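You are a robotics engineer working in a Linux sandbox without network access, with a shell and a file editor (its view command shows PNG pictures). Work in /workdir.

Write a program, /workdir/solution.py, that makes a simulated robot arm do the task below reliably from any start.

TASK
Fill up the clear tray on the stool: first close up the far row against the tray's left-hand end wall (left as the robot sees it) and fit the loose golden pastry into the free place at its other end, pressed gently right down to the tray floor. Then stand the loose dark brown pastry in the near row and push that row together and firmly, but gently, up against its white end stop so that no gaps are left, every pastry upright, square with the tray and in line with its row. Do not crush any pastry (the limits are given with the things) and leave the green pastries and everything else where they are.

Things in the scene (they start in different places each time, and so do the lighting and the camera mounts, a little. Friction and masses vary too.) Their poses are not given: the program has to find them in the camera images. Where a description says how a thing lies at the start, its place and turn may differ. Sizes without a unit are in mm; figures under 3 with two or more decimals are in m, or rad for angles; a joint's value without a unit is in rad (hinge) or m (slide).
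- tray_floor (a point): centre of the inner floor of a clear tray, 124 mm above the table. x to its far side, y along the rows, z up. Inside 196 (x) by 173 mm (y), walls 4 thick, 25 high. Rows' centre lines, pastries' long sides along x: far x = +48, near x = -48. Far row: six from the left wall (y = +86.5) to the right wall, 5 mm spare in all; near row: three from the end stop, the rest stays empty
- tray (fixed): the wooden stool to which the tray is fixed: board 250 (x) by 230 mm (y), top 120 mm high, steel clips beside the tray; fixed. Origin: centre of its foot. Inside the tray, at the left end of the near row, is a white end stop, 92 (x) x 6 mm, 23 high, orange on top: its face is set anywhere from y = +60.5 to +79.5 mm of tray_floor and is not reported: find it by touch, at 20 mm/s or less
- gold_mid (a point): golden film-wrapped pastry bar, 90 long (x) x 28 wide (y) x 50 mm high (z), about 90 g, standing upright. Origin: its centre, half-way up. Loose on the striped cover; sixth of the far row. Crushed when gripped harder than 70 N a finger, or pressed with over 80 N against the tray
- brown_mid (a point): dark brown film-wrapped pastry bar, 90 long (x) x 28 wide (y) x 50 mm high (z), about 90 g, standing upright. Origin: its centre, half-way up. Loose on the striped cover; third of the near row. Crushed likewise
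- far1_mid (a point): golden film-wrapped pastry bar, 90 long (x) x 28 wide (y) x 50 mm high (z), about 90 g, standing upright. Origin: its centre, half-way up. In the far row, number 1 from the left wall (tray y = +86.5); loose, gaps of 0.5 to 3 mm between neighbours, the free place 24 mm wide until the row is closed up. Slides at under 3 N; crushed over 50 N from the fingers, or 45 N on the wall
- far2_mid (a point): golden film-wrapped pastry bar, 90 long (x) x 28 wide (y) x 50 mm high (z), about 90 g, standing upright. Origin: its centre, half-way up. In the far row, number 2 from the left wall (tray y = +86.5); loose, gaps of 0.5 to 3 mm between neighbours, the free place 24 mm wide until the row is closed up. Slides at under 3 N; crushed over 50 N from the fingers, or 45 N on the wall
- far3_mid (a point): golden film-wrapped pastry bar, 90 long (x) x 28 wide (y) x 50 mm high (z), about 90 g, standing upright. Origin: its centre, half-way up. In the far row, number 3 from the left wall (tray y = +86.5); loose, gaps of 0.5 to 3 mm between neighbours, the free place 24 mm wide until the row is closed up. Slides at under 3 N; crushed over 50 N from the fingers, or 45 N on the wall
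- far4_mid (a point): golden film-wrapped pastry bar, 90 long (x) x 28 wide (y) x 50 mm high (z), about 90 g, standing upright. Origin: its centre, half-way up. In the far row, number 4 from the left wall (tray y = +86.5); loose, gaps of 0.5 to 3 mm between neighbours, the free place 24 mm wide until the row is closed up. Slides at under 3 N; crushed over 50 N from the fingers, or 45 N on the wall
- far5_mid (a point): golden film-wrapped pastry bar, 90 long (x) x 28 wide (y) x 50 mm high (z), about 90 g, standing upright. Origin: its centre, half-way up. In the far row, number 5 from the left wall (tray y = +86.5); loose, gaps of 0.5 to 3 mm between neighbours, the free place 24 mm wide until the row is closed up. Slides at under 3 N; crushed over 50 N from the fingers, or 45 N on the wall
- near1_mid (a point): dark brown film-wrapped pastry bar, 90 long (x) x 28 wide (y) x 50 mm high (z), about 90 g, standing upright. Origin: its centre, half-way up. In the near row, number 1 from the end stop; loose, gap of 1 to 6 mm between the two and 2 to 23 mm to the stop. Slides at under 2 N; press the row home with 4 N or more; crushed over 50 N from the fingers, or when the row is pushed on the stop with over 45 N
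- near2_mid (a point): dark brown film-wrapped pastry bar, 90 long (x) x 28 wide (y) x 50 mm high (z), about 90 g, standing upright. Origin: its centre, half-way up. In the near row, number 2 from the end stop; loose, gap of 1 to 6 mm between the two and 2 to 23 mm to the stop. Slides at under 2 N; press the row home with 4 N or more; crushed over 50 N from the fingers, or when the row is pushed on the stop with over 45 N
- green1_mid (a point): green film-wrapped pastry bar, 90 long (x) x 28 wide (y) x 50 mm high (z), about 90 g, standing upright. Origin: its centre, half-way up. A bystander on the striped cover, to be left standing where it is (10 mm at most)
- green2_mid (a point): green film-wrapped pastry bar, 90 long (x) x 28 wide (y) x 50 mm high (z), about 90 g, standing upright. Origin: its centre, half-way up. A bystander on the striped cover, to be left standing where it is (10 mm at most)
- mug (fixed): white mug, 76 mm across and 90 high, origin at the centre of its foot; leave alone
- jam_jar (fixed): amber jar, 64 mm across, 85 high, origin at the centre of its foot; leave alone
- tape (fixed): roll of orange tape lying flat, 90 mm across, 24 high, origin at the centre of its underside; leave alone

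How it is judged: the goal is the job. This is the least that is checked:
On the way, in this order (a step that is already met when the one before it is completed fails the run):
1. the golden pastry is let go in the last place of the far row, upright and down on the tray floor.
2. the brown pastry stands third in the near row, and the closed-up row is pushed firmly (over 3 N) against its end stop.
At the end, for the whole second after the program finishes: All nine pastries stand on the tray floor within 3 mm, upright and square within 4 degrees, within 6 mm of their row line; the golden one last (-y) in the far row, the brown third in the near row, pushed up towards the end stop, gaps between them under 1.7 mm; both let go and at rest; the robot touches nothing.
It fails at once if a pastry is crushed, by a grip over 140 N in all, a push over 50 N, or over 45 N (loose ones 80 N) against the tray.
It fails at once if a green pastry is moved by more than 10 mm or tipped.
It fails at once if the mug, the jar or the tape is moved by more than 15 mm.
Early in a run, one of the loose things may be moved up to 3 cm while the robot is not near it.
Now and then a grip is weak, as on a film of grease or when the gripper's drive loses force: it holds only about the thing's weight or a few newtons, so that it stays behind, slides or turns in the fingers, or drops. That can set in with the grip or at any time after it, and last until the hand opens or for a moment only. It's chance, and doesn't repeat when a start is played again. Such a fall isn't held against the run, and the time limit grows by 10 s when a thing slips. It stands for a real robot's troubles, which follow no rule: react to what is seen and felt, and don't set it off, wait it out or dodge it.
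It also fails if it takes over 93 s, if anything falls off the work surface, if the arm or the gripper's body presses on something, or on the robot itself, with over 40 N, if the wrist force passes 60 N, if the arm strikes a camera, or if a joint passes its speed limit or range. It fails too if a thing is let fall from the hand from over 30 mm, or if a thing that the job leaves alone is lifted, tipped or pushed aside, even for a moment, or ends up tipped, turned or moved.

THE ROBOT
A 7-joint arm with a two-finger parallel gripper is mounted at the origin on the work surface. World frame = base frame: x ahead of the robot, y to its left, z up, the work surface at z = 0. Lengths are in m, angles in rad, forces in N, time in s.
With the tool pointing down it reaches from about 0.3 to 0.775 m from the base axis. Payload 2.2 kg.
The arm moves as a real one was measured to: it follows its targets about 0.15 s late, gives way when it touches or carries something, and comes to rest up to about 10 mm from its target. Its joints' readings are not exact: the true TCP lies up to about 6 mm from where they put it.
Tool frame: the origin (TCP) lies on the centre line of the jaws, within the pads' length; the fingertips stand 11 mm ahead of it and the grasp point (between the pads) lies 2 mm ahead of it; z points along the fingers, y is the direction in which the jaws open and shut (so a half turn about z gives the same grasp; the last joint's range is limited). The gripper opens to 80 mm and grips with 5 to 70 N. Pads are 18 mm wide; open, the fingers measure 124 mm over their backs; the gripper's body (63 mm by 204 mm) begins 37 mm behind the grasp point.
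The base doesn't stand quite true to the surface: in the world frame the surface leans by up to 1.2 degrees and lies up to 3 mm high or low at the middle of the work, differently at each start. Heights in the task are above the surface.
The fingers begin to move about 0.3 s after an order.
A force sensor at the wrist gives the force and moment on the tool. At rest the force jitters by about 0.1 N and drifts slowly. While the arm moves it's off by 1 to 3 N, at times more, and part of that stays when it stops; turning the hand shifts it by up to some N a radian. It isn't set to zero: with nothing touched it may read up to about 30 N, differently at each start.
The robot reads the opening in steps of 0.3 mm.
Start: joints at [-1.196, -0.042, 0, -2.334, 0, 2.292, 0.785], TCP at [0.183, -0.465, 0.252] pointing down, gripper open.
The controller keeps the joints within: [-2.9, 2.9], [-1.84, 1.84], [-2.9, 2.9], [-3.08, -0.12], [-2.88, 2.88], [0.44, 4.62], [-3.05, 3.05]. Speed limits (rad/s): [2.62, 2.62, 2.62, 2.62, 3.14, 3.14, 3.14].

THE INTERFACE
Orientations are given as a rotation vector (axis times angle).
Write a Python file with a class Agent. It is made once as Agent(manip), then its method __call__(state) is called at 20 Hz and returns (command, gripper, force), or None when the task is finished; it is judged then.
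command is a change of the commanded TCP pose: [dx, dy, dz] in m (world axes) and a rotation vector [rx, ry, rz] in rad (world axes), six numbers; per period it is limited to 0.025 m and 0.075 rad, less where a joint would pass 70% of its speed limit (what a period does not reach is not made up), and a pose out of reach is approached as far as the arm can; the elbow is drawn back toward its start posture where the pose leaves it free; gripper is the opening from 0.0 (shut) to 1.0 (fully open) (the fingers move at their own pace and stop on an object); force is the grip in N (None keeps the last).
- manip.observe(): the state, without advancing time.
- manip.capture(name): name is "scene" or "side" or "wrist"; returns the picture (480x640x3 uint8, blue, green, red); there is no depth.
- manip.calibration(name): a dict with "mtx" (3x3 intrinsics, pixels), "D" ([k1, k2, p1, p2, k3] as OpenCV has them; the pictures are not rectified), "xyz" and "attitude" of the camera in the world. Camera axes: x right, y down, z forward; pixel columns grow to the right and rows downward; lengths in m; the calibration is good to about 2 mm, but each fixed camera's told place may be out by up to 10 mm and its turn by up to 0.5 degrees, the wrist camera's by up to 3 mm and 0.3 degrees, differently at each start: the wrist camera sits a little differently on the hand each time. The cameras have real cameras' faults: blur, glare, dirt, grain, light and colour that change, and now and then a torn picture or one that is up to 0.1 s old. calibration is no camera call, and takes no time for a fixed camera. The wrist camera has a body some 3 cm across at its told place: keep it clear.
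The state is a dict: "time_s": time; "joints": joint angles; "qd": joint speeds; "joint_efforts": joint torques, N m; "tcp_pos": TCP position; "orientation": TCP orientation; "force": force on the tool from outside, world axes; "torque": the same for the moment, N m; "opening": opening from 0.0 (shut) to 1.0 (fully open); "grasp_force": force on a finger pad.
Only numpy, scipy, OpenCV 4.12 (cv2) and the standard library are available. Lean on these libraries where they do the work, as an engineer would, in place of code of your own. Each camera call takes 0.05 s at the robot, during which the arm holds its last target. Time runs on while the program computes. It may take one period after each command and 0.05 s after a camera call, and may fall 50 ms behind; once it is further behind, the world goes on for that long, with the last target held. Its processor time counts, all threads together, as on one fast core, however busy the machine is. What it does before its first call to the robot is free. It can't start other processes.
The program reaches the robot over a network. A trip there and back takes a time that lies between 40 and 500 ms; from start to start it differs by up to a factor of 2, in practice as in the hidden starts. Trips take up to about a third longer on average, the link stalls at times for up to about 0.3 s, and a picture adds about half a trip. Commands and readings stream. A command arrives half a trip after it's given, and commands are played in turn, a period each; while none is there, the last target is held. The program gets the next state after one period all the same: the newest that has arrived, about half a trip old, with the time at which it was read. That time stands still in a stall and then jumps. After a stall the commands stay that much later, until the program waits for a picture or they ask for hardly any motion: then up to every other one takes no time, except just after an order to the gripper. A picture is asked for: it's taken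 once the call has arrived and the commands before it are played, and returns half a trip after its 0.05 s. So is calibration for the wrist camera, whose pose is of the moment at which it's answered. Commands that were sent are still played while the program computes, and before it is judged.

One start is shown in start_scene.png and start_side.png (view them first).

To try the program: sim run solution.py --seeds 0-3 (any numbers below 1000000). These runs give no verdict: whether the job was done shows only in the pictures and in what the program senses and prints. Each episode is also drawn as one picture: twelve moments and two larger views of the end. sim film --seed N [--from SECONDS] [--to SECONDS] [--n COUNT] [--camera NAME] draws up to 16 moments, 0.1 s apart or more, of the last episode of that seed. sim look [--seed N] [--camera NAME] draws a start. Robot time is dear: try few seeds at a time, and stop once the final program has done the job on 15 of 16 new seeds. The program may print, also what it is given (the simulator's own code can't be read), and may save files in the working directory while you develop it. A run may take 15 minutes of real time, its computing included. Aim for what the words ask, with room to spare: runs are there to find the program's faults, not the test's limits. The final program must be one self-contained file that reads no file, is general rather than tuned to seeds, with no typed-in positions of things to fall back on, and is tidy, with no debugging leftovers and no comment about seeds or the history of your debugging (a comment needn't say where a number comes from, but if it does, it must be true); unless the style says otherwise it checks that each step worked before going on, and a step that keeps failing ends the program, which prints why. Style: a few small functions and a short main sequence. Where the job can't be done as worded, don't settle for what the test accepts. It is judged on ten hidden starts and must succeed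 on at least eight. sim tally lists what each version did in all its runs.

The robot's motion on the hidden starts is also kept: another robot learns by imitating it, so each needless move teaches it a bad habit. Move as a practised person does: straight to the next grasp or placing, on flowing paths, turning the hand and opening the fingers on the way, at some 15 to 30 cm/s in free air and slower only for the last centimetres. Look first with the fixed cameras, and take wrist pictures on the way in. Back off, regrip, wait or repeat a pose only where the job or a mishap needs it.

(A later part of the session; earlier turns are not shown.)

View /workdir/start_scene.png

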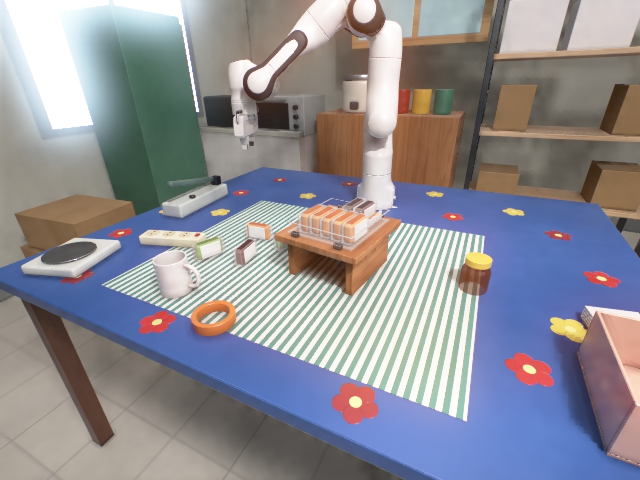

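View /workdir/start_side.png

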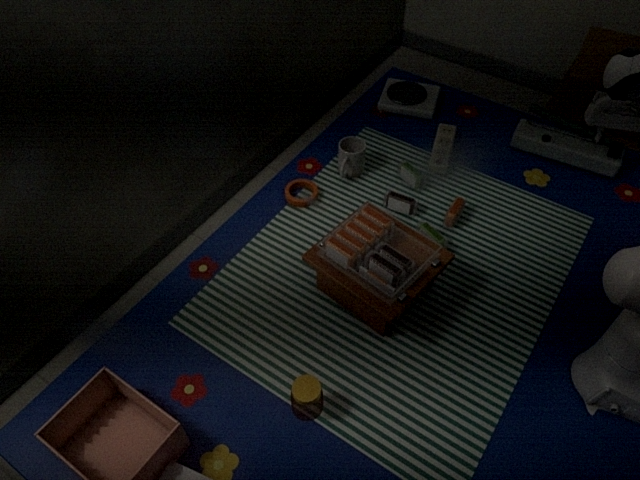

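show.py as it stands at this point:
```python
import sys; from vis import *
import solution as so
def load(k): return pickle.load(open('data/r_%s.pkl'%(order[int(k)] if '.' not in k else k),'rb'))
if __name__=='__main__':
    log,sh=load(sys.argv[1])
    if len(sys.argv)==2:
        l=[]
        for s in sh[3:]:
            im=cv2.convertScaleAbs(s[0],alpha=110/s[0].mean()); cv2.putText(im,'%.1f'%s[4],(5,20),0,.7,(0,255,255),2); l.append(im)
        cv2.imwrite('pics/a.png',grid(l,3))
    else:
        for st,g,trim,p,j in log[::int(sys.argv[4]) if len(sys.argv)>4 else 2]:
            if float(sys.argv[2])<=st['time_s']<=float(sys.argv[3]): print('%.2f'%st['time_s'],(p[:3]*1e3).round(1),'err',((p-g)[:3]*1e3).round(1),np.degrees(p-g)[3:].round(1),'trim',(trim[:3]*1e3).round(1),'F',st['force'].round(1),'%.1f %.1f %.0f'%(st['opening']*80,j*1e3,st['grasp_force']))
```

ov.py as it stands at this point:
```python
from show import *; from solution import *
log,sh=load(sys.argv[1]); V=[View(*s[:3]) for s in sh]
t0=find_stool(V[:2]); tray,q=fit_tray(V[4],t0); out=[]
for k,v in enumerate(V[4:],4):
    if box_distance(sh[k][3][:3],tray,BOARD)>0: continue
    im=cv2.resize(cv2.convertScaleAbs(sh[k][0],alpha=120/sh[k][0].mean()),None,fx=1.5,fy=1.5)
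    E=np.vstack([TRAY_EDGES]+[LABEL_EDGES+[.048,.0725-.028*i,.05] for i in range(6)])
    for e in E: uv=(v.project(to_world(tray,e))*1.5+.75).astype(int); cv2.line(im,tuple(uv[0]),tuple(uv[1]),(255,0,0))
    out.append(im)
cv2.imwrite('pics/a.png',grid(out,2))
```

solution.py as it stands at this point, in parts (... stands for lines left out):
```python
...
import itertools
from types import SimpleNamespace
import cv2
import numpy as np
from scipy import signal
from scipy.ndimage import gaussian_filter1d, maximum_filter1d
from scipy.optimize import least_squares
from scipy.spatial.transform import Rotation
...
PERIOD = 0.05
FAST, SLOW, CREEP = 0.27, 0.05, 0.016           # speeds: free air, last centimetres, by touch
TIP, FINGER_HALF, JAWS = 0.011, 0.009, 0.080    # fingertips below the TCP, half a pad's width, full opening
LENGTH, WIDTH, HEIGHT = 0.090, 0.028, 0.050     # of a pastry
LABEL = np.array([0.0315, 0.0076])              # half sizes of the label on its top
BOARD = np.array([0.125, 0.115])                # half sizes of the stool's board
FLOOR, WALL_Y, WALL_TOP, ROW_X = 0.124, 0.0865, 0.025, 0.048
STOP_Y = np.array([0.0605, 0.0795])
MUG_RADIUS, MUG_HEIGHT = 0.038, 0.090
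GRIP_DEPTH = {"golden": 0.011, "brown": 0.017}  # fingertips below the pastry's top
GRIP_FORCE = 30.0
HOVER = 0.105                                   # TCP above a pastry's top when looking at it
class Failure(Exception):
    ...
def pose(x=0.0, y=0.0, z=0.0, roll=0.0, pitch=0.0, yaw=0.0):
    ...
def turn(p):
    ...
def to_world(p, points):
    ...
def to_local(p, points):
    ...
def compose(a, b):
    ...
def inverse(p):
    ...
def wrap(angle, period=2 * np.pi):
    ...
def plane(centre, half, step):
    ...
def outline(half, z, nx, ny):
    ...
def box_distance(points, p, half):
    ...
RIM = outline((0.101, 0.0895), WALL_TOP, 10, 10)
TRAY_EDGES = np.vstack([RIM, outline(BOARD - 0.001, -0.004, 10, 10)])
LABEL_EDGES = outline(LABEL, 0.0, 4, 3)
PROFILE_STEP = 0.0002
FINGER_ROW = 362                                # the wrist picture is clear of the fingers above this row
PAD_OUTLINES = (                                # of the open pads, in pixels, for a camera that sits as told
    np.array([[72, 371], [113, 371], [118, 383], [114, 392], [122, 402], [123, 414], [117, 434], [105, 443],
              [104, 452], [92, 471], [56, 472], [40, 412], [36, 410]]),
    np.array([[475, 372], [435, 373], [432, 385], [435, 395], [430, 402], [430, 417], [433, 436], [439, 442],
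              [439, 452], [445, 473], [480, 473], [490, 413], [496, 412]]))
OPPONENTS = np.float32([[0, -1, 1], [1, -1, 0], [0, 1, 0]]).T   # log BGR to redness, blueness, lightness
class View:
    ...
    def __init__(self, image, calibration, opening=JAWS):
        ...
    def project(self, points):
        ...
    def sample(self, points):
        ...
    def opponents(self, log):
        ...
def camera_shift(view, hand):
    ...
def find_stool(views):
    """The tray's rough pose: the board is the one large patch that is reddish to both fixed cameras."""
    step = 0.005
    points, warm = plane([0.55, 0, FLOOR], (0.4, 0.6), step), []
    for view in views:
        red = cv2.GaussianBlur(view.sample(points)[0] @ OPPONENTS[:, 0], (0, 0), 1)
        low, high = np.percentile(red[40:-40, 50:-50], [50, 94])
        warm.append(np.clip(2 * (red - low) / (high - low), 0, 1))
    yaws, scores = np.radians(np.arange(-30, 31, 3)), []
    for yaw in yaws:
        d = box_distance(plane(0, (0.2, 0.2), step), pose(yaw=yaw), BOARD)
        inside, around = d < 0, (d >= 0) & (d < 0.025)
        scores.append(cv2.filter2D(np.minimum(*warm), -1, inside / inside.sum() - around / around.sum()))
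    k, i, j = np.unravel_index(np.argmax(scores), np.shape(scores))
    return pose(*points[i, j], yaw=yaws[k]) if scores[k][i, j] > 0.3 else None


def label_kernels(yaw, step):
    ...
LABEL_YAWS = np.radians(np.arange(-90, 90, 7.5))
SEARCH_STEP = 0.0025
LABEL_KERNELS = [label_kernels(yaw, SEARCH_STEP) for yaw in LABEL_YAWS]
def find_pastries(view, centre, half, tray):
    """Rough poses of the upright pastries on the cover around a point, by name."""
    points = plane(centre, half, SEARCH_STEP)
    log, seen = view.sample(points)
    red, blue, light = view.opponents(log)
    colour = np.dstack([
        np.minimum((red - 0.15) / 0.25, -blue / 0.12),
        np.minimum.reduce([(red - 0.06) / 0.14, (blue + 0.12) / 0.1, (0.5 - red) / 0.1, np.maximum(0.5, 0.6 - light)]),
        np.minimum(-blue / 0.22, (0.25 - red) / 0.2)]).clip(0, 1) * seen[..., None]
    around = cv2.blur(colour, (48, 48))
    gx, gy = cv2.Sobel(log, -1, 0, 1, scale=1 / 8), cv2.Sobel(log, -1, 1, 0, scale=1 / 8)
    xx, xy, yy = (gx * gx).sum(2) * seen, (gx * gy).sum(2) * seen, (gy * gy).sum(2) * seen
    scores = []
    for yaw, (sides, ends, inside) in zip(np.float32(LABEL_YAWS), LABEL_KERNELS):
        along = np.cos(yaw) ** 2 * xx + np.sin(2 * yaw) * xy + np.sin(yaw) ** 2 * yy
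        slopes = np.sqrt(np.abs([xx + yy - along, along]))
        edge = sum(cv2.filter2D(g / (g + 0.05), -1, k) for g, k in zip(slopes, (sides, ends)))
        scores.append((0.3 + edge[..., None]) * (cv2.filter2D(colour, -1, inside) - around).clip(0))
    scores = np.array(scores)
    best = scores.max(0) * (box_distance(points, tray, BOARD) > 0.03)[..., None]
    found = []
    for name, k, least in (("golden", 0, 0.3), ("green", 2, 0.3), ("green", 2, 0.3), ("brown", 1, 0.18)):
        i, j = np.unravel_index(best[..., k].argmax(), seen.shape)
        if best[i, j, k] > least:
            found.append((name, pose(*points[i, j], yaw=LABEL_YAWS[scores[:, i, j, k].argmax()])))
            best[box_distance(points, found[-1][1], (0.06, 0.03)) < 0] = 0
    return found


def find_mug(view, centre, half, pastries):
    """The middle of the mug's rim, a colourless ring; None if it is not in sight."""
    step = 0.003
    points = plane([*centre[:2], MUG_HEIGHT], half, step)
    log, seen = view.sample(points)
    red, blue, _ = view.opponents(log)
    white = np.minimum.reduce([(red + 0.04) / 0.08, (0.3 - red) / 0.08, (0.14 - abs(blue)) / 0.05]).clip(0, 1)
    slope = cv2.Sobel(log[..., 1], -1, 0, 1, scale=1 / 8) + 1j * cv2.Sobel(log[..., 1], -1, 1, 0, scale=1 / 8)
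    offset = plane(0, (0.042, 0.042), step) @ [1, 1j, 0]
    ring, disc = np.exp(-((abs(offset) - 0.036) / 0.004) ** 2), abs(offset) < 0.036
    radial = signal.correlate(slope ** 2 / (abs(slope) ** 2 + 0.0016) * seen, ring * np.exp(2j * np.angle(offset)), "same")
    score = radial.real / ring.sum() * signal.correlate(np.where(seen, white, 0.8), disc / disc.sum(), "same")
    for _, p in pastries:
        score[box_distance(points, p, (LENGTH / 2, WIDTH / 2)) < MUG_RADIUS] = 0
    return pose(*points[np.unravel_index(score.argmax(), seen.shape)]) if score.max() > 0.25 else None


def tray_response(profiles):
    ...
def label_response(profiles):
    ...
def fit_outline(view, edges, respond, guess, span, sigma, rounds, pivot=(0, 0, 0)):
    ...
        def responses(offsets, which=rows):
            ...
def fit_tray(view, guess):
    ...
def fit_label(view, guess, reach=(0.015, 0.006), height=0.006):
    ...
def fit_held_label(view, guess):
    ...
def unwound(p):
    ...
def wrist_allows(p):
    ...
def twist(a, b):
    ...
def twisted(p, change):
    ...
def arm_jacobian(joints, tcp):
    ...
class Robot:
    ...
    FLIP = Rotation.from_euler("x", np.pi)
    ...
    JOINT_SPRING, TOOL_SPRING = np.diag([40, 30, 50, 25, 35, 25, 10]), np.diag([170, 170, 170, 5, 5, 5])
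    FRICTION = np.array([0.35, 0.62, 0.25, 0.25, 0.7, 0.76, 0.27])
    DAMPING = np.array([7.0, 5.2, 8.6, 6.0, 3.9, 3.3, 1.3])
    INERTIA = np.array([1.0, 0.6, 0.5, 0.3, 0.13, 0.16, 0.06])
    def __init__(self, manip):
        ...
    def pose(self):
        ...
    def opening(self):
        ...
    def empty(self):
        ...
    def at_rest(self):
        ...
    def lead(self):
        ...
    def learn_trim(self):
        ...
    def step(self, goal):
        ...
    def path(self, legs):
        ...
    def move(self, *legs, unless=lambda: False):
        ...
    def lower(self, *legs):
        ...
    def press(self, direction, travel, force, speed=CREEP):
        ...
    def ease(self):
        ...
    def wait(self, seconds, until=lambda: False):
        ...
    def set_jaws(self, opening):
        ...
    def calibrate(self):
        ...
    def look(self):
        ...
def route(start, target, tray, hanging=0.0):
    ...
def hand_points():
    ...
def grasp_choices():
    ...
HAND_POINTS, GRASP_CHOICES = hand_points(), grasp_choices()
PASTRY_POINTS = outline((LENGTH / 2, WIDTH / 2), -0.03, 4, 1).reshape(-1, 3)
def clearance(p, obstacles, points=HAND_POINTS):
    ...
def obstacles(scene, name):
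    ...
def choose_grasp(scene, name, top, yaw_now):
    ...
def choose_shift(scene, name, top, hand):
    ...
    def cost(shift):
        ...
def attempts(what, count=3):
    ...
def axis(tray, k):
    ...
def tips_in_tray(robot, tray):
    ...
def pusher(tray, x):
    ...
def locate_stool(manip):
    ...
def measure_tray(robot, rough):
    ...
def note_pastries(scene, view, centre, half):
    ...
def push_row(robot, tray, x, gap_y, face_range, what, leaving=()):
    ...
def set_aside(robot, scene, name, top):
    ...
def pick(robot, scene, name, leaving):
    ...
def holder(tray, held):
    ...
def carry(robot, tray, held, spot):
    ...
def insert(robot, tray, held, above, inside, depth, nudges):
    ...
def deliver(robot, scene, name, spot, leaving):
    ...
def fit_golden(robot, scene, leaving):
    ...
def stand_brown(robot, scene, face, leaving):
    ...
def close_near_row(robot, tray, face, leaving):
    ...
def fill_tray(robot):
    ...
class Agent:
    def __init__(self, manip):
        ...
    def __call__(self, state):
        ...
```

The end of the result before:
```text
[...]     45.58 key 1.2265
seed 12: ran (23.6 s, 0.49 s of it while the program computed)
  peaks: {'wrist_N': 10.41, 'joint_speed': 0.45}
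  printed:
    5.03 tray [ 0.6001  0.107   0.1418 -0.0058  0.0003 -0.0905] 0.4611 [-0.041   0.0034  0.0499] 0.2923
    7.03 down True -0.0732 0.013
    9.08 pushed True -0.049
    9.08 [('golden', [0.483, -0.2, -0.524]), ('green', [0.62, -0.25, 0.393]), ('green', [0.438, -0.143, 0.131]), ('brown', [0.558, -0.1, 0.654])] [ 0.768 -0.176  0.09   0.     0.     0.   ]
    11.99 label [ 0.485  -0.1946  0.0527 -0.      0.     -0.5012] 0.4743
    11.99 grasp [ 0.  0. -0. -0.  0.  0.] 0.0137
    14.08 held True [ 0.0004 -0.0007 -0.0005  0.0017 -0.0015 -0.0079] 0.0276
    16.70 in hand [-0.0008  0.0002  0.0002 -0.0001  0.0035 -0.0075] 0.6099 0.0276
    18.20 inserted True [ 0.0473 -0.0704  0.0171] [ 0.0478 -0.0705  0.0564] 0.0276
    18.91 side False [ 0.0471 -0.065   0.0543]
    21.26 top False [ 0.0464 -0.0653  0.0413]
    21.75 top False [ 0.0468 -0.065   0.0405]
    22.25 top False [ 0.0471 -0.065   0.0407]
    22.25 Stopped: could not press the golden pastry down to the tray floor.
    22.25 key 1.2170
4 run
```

```bash
cd /workdir && python3 show.py 21 24.8 28.6 3 | cut -c1-150; python3 - <<'E'
from show import *
log,sh=load('21')
for st,*_ in log[::6]:
    if 23<st['time_s']<28: print(st['time_s'],st['joints'])
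E
python3 ov.py 12
```

View /workdir/pics/a.png

```text
24.83 [ 786.4 -170.   152.6] err [-23.6  20.   -2.4] [ 0.  -0.2  3.2] trim [ 10.  -10.    0.6] F [-8.3  7.9 -1.1] 40.1 40.0 0
25.19 [ 786.2 -170.1  154.6] err [-21.1  21.1   0.5] [ 0.1 -0.1  4.2] trim [ 10.  -10.    0.8] F [-8.3  7.9 -1.1] 40.1 40.0 0
25.34 [ 786.7 -170.4  154.9] err [-5.7 27.7  6.1] [ 0.3 -0.2  9.6] trim [ 10.  -10.    0.9] F [-8.4  8.6 -1.8] 40.1 40.0 0
25.49 [ 784.4 -172.8  159.3] err [16.1 36.6 19. ] [ 0.9 -0.3 16.8] trim [ 10.  -10.    0.5] F [-7.9  7.7 -3.2] 40.1 40.0 0
25.64 [ 783.4 -177.4  187.4] err [40.1 43.6 56. ] [ 3.9 -0.6 21. ] trim [ 10.  -10.   -0.9] F [-6.5  7.2  1.2] 40.1 40.0 0
25.79 [ 764.  -186.7  187.8] err [29.1 38.2 -8.8] [ 4.3 -0.5 16.4] trim [  3.1 -10.   -0.7] F [-5.8  8.3  3.9] 40.1 40.0 0
25.94 [ 722.9 -198.9  136. ] err [-12.   26.  -60.6] [ 0.6 -1.2  8.5] trim [  2.9 -10.   10. ] F [-11.6   9.9 -10. ] 40.1 40.0 0
26.09 [ 721.2 -210.7  176.3] err [-13.7  14.2 -20.4] [ 2.1 -1.2  5.1] trim [  7.4 -10.   10. ] F [-7.   6.1  0.4] 40.1 40.0 0
26.24 [ 716.3 -208.6  225.6] err [-18.6  16.3  24.7] [ 2.1 -0.4  4.1] trim [ 10.  -10.    4.9] F [-8.5  7.1  4.1] 40.1 40.0 0
26.39 [ 712.8 -204.1  217.7] err [-22.2  20.7   3.2] [ 0.7 -0.3  3.9] trim [ 10.  -10.   -2.7] F [-7.9  7.8 -1.5] 40.1 40.0 0
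26.54 [ 709.2 -202.3  205.9] err [-29.5  20.8 -20.5] [-1.3 -0.3  2.4] trim [ 10.  -10.   -3.9] F [-8.3  7.8 -2.8] 40.1 40.0 0
26.69 [ 711.  -202.3  216.6] err [-44.   13.2  -1.6] [-1.9 -0.1 -3.7] trim [ 10.  -10.   -3.9] F [-8.8  7.  -1.8] 40.1 40.0 0
26.84 [ 720.7 -200.   228.9] err [-58.7   4.2  31.8] [ -1.5   0.1 -10.3] trim [ 10.  -10.   -3.9] F [-10.2   8.6   1.1] 40.1 40.0 0
26.99 [ 740.4 -193.3  214.3] err [-60.2   1.1  36. ] [ -1.8   0.4 -11.9] trim [ 10.  -10.   -4.1] F [-7.9  7.9  3.4] 40.1 40.0 0
27.14 [ 739.  -182.1  147.8] err [-70.4   8.2 -22.7] [-7.6  1.1 -9. ] trim [ 10. -10.  -3.] F [-10.    8.1  -1.8] 40.1 40.0 0
27.29 [ 762.2 -180.6  126.1] err [-47.8   9.4 -43.9] [-5.1  1.  -3.7] trim [ 10.  -10.    1.7] F [-4.6  6.4 -7.8] 40.1 40.0 0
27.44 [ 783.3 -178.6  182.7] err [-26.7  11.4  12.7] [ 0.3 -0.1 -0.6] trim [ 10.  -10.    4.1] F [-7.8  8.2  3.2] 40.1 40.0 0
27.59 [ 780.4 -171.1  192.3] err [-29.6  18.9  22.3] [-0.2 -0.   0.4] trim [ 10.  -10.   -1.3] F [-8.9  8.8  0.8] 40.1 40.0 0
27.74 [ 774.6 -171.6  178.6] err [-35.4  18.4   8.6] [-1.6  0.2  0.5] trim [ 10.  -10.   -5.1] F [-8.4  7.3 -1.7] 40.1 40.0 0
27.89 [ 774.3 -172.2  173. ] err [-35.7  17.8   3. ] [-1.6  0.2  0.5] trim [ 10.  -10.   -6.5] F [-8.9  8.3 -1.1] 40.1 40.0 0
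28.04 [ 776.2 -173.   169.5] err [-33.8  17.   -0.5] [-1.  -0.   0.5] trim [ 10.  -10.   -6.7] F [-9.   7.9 -1.1] 40.1 40.0 0
28.19 [ 777.7 -173.9  167.1] err [-32.3  16.1  -2.9] [-0.4 -0.2  0.4] trim [ 10. -10.  -6.] F [-8.2  8.1 -1.6] 40.1 40.0 0
28.34 [ 777.9 -174.4  167.8] err [-32.1  15.6  -2.2] [-0.1 -0.2  0.4] trim [ 10.  -10.   -5.2] F [-8.1  8.2 -1.1] 40.1 40.0 0
23.1833 [ 0.01  0.75 -0.15 -1.36  0.13  2.09  1.71]
23.4833 [-0.09  1.02 -0.16 -1.    0.16  1.88  1.87]
23.7833 [-0.14  1.2  -0.14 -0.64  0.15  1.82  1.99]
24.0833 [-0.16  1.11 -0.13 -0.73  0.14  1.82  2.01]
24.3833 [-0.17  1.19 -0.11 -0.63  0.11  1.8   2.05]
24.6833 [-0.18  1.19 -0.1  -0.63  0.1   1.81  2.06]
25.1917 [-0.18  1.18 -0.09 -0.64  0.08  1.82  2.07]
25.4917 [-0.18  1.12 -0.08 -0.74  0.08  1.88  2.1 ]
25.7917 [-0.18  0.9  -0.1  -1.09  0.08  2.05  2.29]
26.0917 [-0.19  0.79 -0.13 -1.3   0.08  2.12  2.44]
26.3917 [-0.19  0.72 -0.12 -1.31  0.08  2.03  2.46]
26.6917 [-0.2   0.74 -0.11 -1.25  0.08  1.96  2.47]
26.9917 [-0.22  0.87 -0.07 -1.04  0.06  1.88  2.34]
27.2917 [-0.21  1.17 -0.05 -0.7   0.05  1.79  2.17]
27.5917 [-0.19  1.1  -0.07 -0.69  0.07  1.79  2.12]
27.8917 [-0.19  1.1  -0.08 -0.74  0.07  1.81  2.11]
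```

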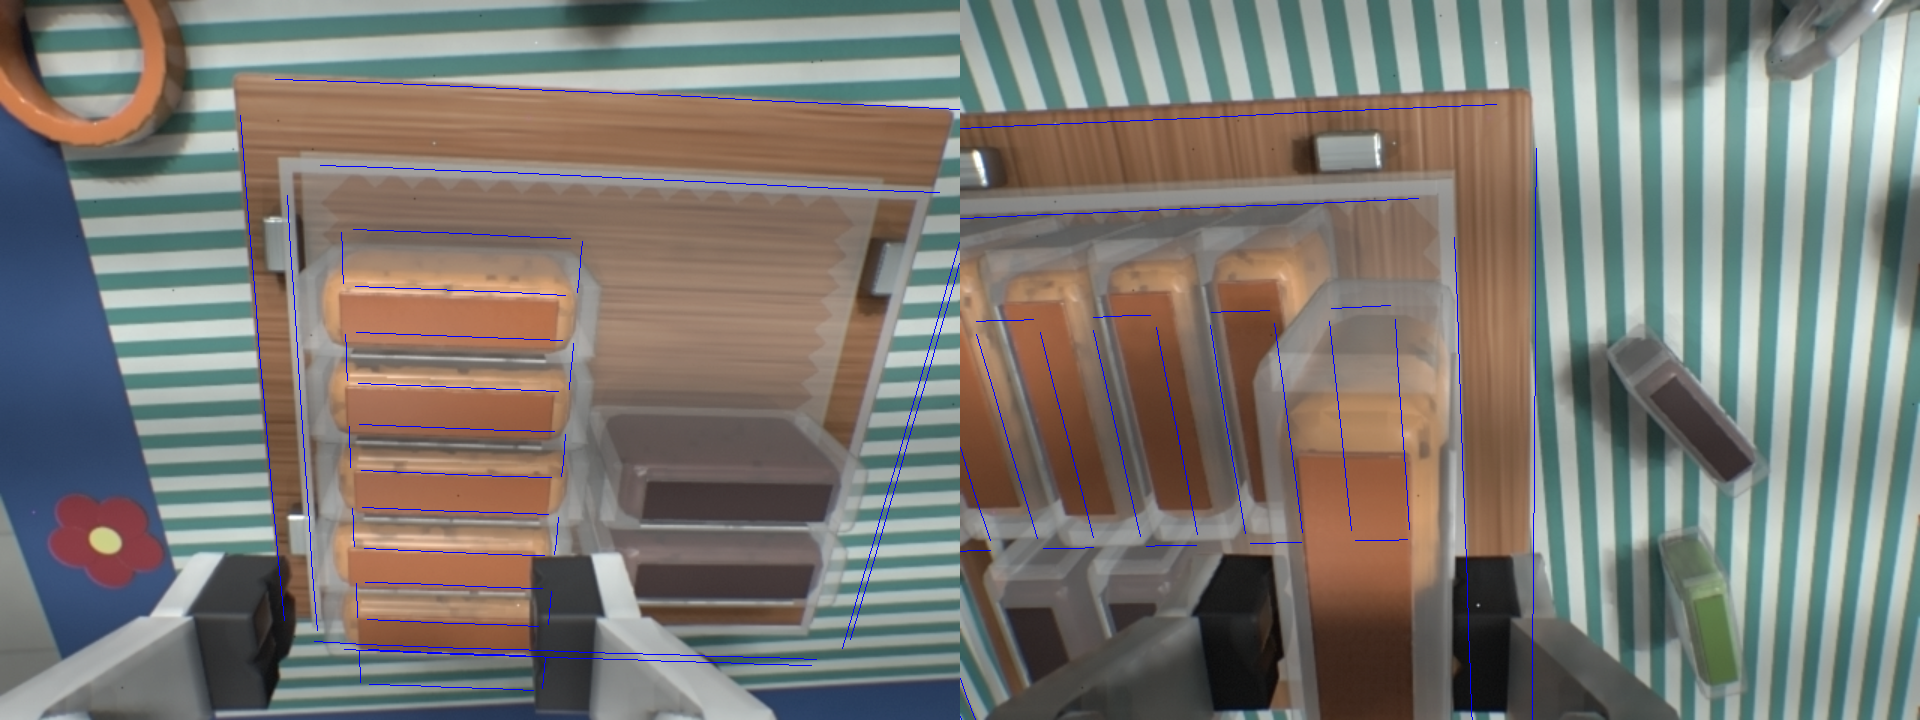

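```bash
cd /workdir && cat > data.py <<'E'
from show import *; import solution as so; from solution import *
def runs():
    for f in sorted(glob.glob('data/p3_*')+glob.glob('data/r_*')):
        log,sh=pickle.load(open(f,'rb')); key=f[-10:-4]
        yield f[5:7]+(str(order.index(key)) if key in order else key),sh
E
cat > t1.py <<'E'
from data import *
np.set_printoptions(precision=1,suppress=True,linewidth=170)
for name,sh in runs():
    V=[View(*s[:2]) for s in sh[:2]]; t0=find_stool(V); v=View(*sh[4][:3])
    t,q=fit_tray(v,t0)
    fits=[fit_label(v,compose(t0,pose(x,y,.05)),(.02,.015)) for x,y in ((.048,-.045),(.048,-.017),(.048,.011),(-.048,.008))]
    print(name,t0[:3]*1e3,'%.1f'%np.degrees(t0[5]),t[:3]*1e3,np.degrees(t[3:]),'%.2f'%q,' '.join('%.1f(%.2f)'%(p[2]*1e3-50,q) for p,q in fits))
E
python3 t1.py; python3 - <<'E'
import sys; sys.path.insert(0,'/workdir')
from data import *
l=[]
for name,sh in runs():
    if name[0]=='r' : 
        im=cv2.convertScaleAbs(sh[3][0],alpha=110/sh[3][0].mean()); cv2.putText(im,name,(5,20),0,.7,(0,255,255),2); l.append(im)
cv2.imwrite('pics/a.png',grid(l,3))
E
```

View /workdir/pics/a.png

```text
Traceback (most recent call last):
  File "/workdir/t1.py", line 4, in <module>
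    V=[View(*s[:2]) for s in sh[:2]]; t0=find_stool(V); v=View(*sh[4][:3])
       ~~~~^^^^^^^^
  File "/workdir/solution.py", line 106, in __init__
    self.log = np.log(cv2.GaussianBlur(np.float32(image), (0, 0), 0.7) + np.float32(0.1 * image.mean() + 1))
                                       ~~~~~~~~~~^^^^^^^
ValueError: could not convert string to float: 'scene'
```

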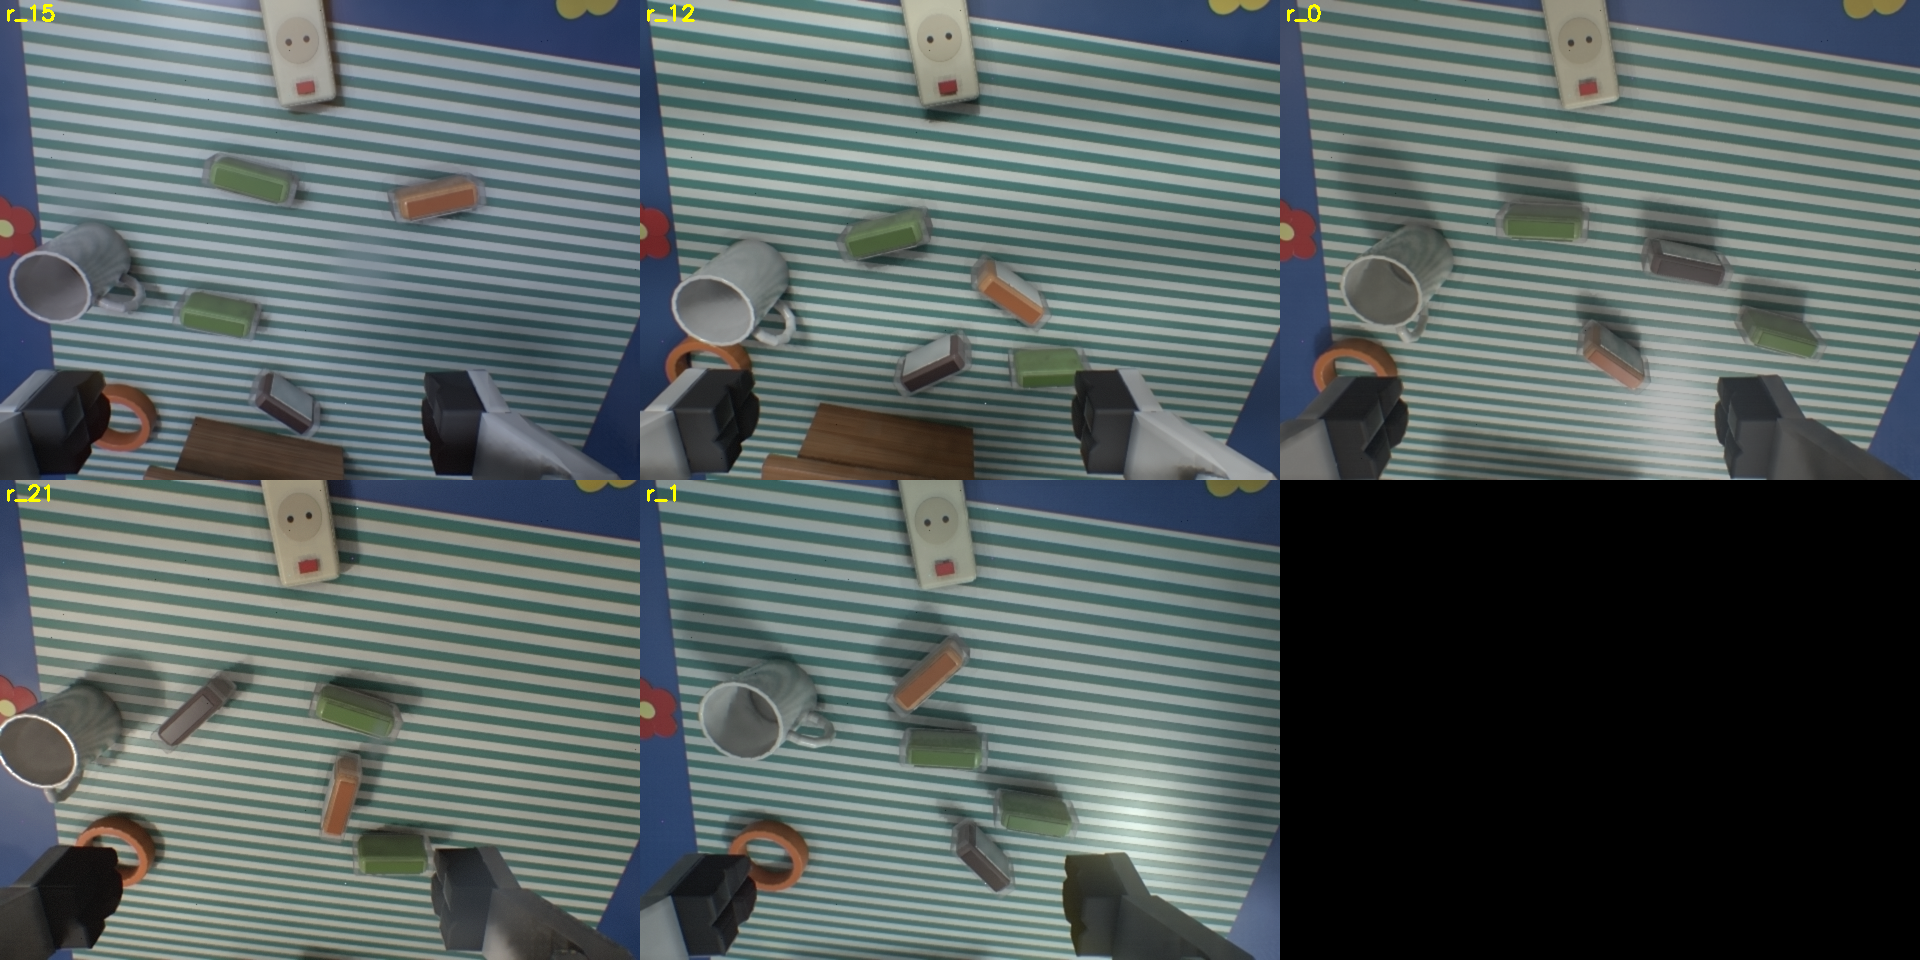

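```bash
cd /workdir && python3 - <<'E'
import pickle
d=pickle.load(open('data/p3_1.2065.pkl','rb'))
for s in d[1]: print([type(x).__name__ if not isinstance(x,(str,float)) else x for x in s])
print(d[1][-1][2].keys())
E
sed -n 1,200p probe3.py | tail -40
```

```text
['scene', 'ndarray', 'dict', 'dict']
['side', 'ndarray', 'dict', 'dict']
['wrist', 'ndarray', 'dict', 'dict']
['wrist', 'ndarray', 'dict', 'dict']
['wrist', 'ndarray', 'dict', 'dict']
['wrist', 'ndarray', 'dict', 'dict']
dict_keys(['mtx', 'D', 'xyz', 'attitude'])
class Arm:
    LAG=.22
    def __init__(s,m):
        s.m=m; s.state=m.observe(); s.ref=np.zeros(6); s.ref=s.pose(); s.sent=s.ref.copy(); s.trim=np.zeros(6); s.opening=.08; s.grip=20; s.hist=[np.r_[-1,s.ref]]; s.log=[]
    def pose(s):
        p=np.r_[s.state['tcp_pos'],(Rotation.from_rotvec(s.state['orientation'])*FLIP).as_euler('xyz')]
        p[5]=s.ref[5]+wrap(p[5]-s.ref[5]); return p
    def step(s,ref,learn=1):
        t=s.state['time_s']; s.ref=ref.copy(); s.hist=s.hist[-30:]+[np.r_[t,ref]]
        h=np.array(s.hist); past=np.array([np.interp(t-s.LAG+np.array([-.1,0,.1]),h[:,0],c) for c in h.T[1:]]).T
        v=np.abs(past[2]-past[0])/.2/([.04]*3+[.15]*3)
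        s.trim+=learn*.1*(past[1]-s.pose())/(1+v**2)/(1+(v@v)/25)
        tgt=ref+s.trim; c=np.r_[tgt[:3]-s.sent[:3],(turn(tgt)*turn(s.sent).inv()).as_rotvec()]; s.sent=tgt
        s.log.append((s.state,ref.copy(),s.trim.copy(),s.pose()))
        yield c,s.opening/.08,s.grip
    def path(s,way,speeds):
        way=np.array([s.ref,*way]); d=np.diff(way,axis=0)
        T=np.maximum(np.linalg.norm(d[:,:3],axis=1)/speeds,np.linalg.norm(d[:,3:],axis=1)/1.25)
        T=np.r_[0,np.cumsum(T)]; win=np.hanning(12)[1:-1]; n=len(win)
        t=np.arange(-n+2,T[-1]/PERIOD+n)*PERIOD
        return np.array([np.convolve(np.interp(t,T,c),win/win.sum(),'valid') for c in way.T]).T
    def move(s,*way,speeds=.27):
        for p in s.path(way,speeds): yield from s.step(p)
    def wait(s,T):
        for _ in range(round(T/PERIOD)): yield from s.step(s.ref)
import pickle
class Agent:
    def __init__(s,m): s.m=m; s.a=Arm(m); s.g=s.run(); s.sh=[]
    def __call__(s,st): s.a.state=st; return next(s.g,None)
    def shot(s,n):
        im=s.m.capture(n); st=s.m.observe(); c=s.m.calibration(n); s.sh.append((n,im,c,st)); return View(im,c)
    def run(s):
        a=s.a
        v=[s.shot('scene'),s.shot('side')]; s.shot('wrist'); tray,q=find_stool(v); print(tray,q)
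        yield from a.move(pose(.5,-.33,.37,yaw=-1.45)); s.shot('wrist')
        a.opening=.05
        lk=compose(tray,pose(.02,-.04,.16,yaw=-np.pi/2)); lk[5]=max(lk[5],-1.7)
        yield from a.move(lk); yield from a.wait(.3); s.shot('wrist')
        yield from a.move(compose(tray,pose(.03,-.07,.11,yaw=0))); yield from a.wait(1); s.shot('wrist')
        pickle.dump((a.log,s.sh),open('data/p3_%.4f.pkl'%s.sh[0][2]['xyz'][0],'wb'))
```

```bash
cd /workdir && cat > data.py <<'E'
from show import *; import solution as so; from solution import *
def runs(pat='*'):
    for f in sorted(glob.glob('data/p3_'+pat)+glob.glob('data/r_'+pat)):
        log,sh=pickle.load(open(f,'rb')); key=f[-10:-4]
        if 'p3' in f: sh=[(s[1],s[2],s[3]['opening']*.08,None,0) for s in sh]
        yield f[5:7]+(str(order.index(key)) if key in order else key),sh
E
python3 t1.py
cat > t2.py <<'E'
from data import *
import re,inspect
src=inspect.getsource(so.find_pastries).replace('if best[i, j, k] > least:','if best[i, j, k] > least:\n            print("   ",name,points[i,j,:2].round(3),"%.2f"%best[i,j,k],"next %.2f"%(best[...,k]*(np.linalg.norm(points-points[i,j],axis=2)>.06)).max(),end="")')
exec(src,so.__dict__)
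src=inspect.getsource(so.find_mug).replace('    return pose','    print("  mug %.2f"%score.max(),end=" ")\n    return pose')
exec(src,so.__dict__)
for name,sh in runs():
    V=[View(*s[:2]) for s in sh[:2]]; t0=find_stool(V); v=View(*sh[3][:3]); print(name,end='')
    f=so.find_pastries(v,[0.55, -0.23, HEIGHT], (0.26, 0.27),t0); m=so.find_mug(v,[0.6, -0.23], (0.28, 0.26),[]); print(m if m is None else m[:2])
E
python3 t2.py
```

```text
p37 [585. 135. 124.] -3.0 [591.6 118.4 127.1] [-0.4  0.  -4.1] 0.41 128.4(0.45) 118.1(0.26) 123.4(0.28) 124.1(0.56)
p311 [615.  75. 124.] -9.0 [604.6  62.  139.1] [-0.2  0.  -8.1] 0.42 124.9(0.32) 123.0(0.32) 116.8(0.31) 118.1(0.51)
p315 [605. 145. 124.] -6.0 [593.8 130.1 124.5] [-0.3 -0.3 -7.9] 0.46 126.8(0.47) 128.8(0.42) 125.4(0.44) 122.5(0.59)
p312 [610. 125. 124.] -3.0 [605.5 106.8 127.7] [-0.6 -0.5 -5. ] 0.40 123.1(0.34) 117.1(0.29) 125.9(0.39) 122.4(0.50)
p321 [475. 260. 124.] -6.0 [492.1 250.1 127.6] [-0.2 -0.1 -7. ] 0.34 128.1(0.41) 127.2(0.44) 131.5(0.23) 126.6(0.65)
p34 [575.  85. 124.] -6.0 [591.   68.  126.5] [-0.6  0.1 -7. ] 0.44 122.3(0.29) 116.0(0.31) 118.7(0.30) 123.2(0.54)
p319 [495. 190. 124.] -6.0 [497.4 182.1 122.7] [-0.2 -0.3 -7.4] 0.42 118.2(0.27) 123.6(0.28) 127.0(0.39) 120.6(0.59)
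p38 [550. 325. 124.] 9.0 [559.1 327.9 126.8] [-0.4 -0.3  6.8] 0.42 129.0(0.42) 130.5(0.48) 128.5(0.44) 123.9(0.51)
r_15 [605. 145. 124.] -6.0 [590.8 130.1 122.9] [-0.3 -0.4 -8. ] 0.42 129.5(0.25) 122.1(0.21) 125.7(0.35) 119.7(0.55)
r_12 [610. 125. 124.] -3.0 [600.1 107.  141.8] [-0.3  0.  -5.2] 0.46 119.5(0.30) 130.0(0.43) 124.8(0.29) 119.5(0.51)
r_0 [545. 265. 124.] -9.0 [562.5 257.1 129.5] [-0.3 -0.5 -8.3] 0.41 131.4(0.40) 119.8(0.32) 118.8(0.32) 126.0(0.53)
r_21 [475. 260. 124.] -6.0 [491.8 250.6 127.6] [-0.5 -0.2 -7.2] 0.41 126.5(0.38) 127.1(0.43) 125.3(0.36) 126.5(0.65)
r_1 [505. 280. 124.] 12.0 [512.  276.4 126.5] [-0.1 -0.1 10.3] 0.41 127.0(0.41) 124.0(0.37) 126.7(0.40) 126.8(0.39)
p37    golden [ 0.55 -0.12] 0.59 next 0.05    green [ 0.49 -0.27] 0.55 next 0.41    green [ 0.53 -0.04] 0.41 next 0.11    brown [ 0.68 -0.19] 0.31 next 0.10  mug 0.31 [ 0.66 -0.22]
p311    golden [ 0.56 -0.26] 0.61 next 0.17    green [ 0.51 -0.31] 0.53 next 0.43    green [ 0.58 -0.13] 0.43 next 0.11    brown [ 0.42 -0.14] 0.57 next 0.11  mug 0.62 [ 0.74 -0.2 ]
p315    golden [ 0.43 -0.31] 0.60 next 0.20    green [ 0.61 -0.31] 0.60 next 0.50    green [ 0.64 -0.16] 0.50 next 0.10    brown [ 0.56 -0.04] 0.38 next 0.20  mug 0.29 [ 0.79 -0.21]
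p312    golden [ 0.47 -0.21] 0.59 next 0.19    green [ 0.62 -0.25] 0.50 next 0.42    green [ 0.43 -0.11] 0.42 next 0.11    brown [ 0.56 -0.1 ] 0.44 next 0.16  mug 0.46 [ 0.77 -0.18]
p321    golden [ 0.52 -0.17] 0.62 next 0.22    green [ 0.51 -0.27] 0.53 next 0.45    green [ 0.45 -0.1 ] 0.45 next 0.12    brown [ 0.81 -0.18] 0.23 next 0.22  mug 0.25 None
p34    golden [ 0.59 -0.2 ] 0.62 next 0.22    green [ 0.62 -0.29] 0.65 next 0.48    green [ 0.58 -0.12] 0.48 next 0.12    brown [ 0.51 -0.32] 0.54 next 0.13  mug 0.26 [ 0.78 -0.27]
p319    golden [ 0.51 -0.04] 0.47 next 0.27    green [ 0.6  -0.27] 0.52 next 0.50    green [ 0.49 -0.32] 0.50 next 0.10    brown [ 0.68 -0.11] 0.33 next 0.13  mug 0.39 [ 0.77 -0.25]
p38    golden [ 0.58 -0.25] 0.64 next 0.19    green [ 0.65 -0.32] 0.58 next 0.46    green [ 0.47 -0.13] 0.46 next 0.11    brown [ 0.54 -0.17] 0.55 next 0.24  mug 0.32 [ 0.77 -0.22]
r_15    golden [ 0.43 -0.31] 0.58 next 0.21    green [ 0.61 -0.31] 0.58 next 0.51    green [ 0.64 -0.15] 0.51 next 0.10    brown [ 0.56 -0.04] 0.40 next 0.17  mug 0.73 [ 0.79 -0.2 ]
r_12    golden [ 0.48 -0.2 ] 0.59 next 0.20    green [ 0.62 -0.25] 0.59 next 0.36    green [ 0.44 -0.14] 0.36 next 0.09    brown [ 0.56 -0.1 ] 0.35 next 0.14  mug 0.74 [ 0.77 -0.18]
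r_0    golden [ 0.52 -0.12] 0.30 next 0.20    green [ 0.6  -0.27] 0.55 next 0.45    green [ 0.33 -0.17] 0.45 next 0.11    brown [ 0.45 -0.24] 0.34 next 0.14  mug 0.60 [ 0.74 -0.2 ]
r_21    golden [ 0.51 -0.17] 0.61 next 0.22    green [ 0.52 -0.27] 0.45 next 0.44    green [ 0.44 -0.1 ] 0.44 next 0.11    brown [ 0.81 -0.19] 0.27 next 0.24  mug 0.60 [ 0.8  -0.21]
r_1    golden [ 0.58 -0.3 ] 0.65 next 0.22    green [ 0.56 -0.22] 0.51 next 0.40    green [ 0.46 -0.15] 0.40 next 0.12    brown [ 0.5  -0.09] 0.47 next 0.15  mug 0.55 [ 0.73 -0.25]
```

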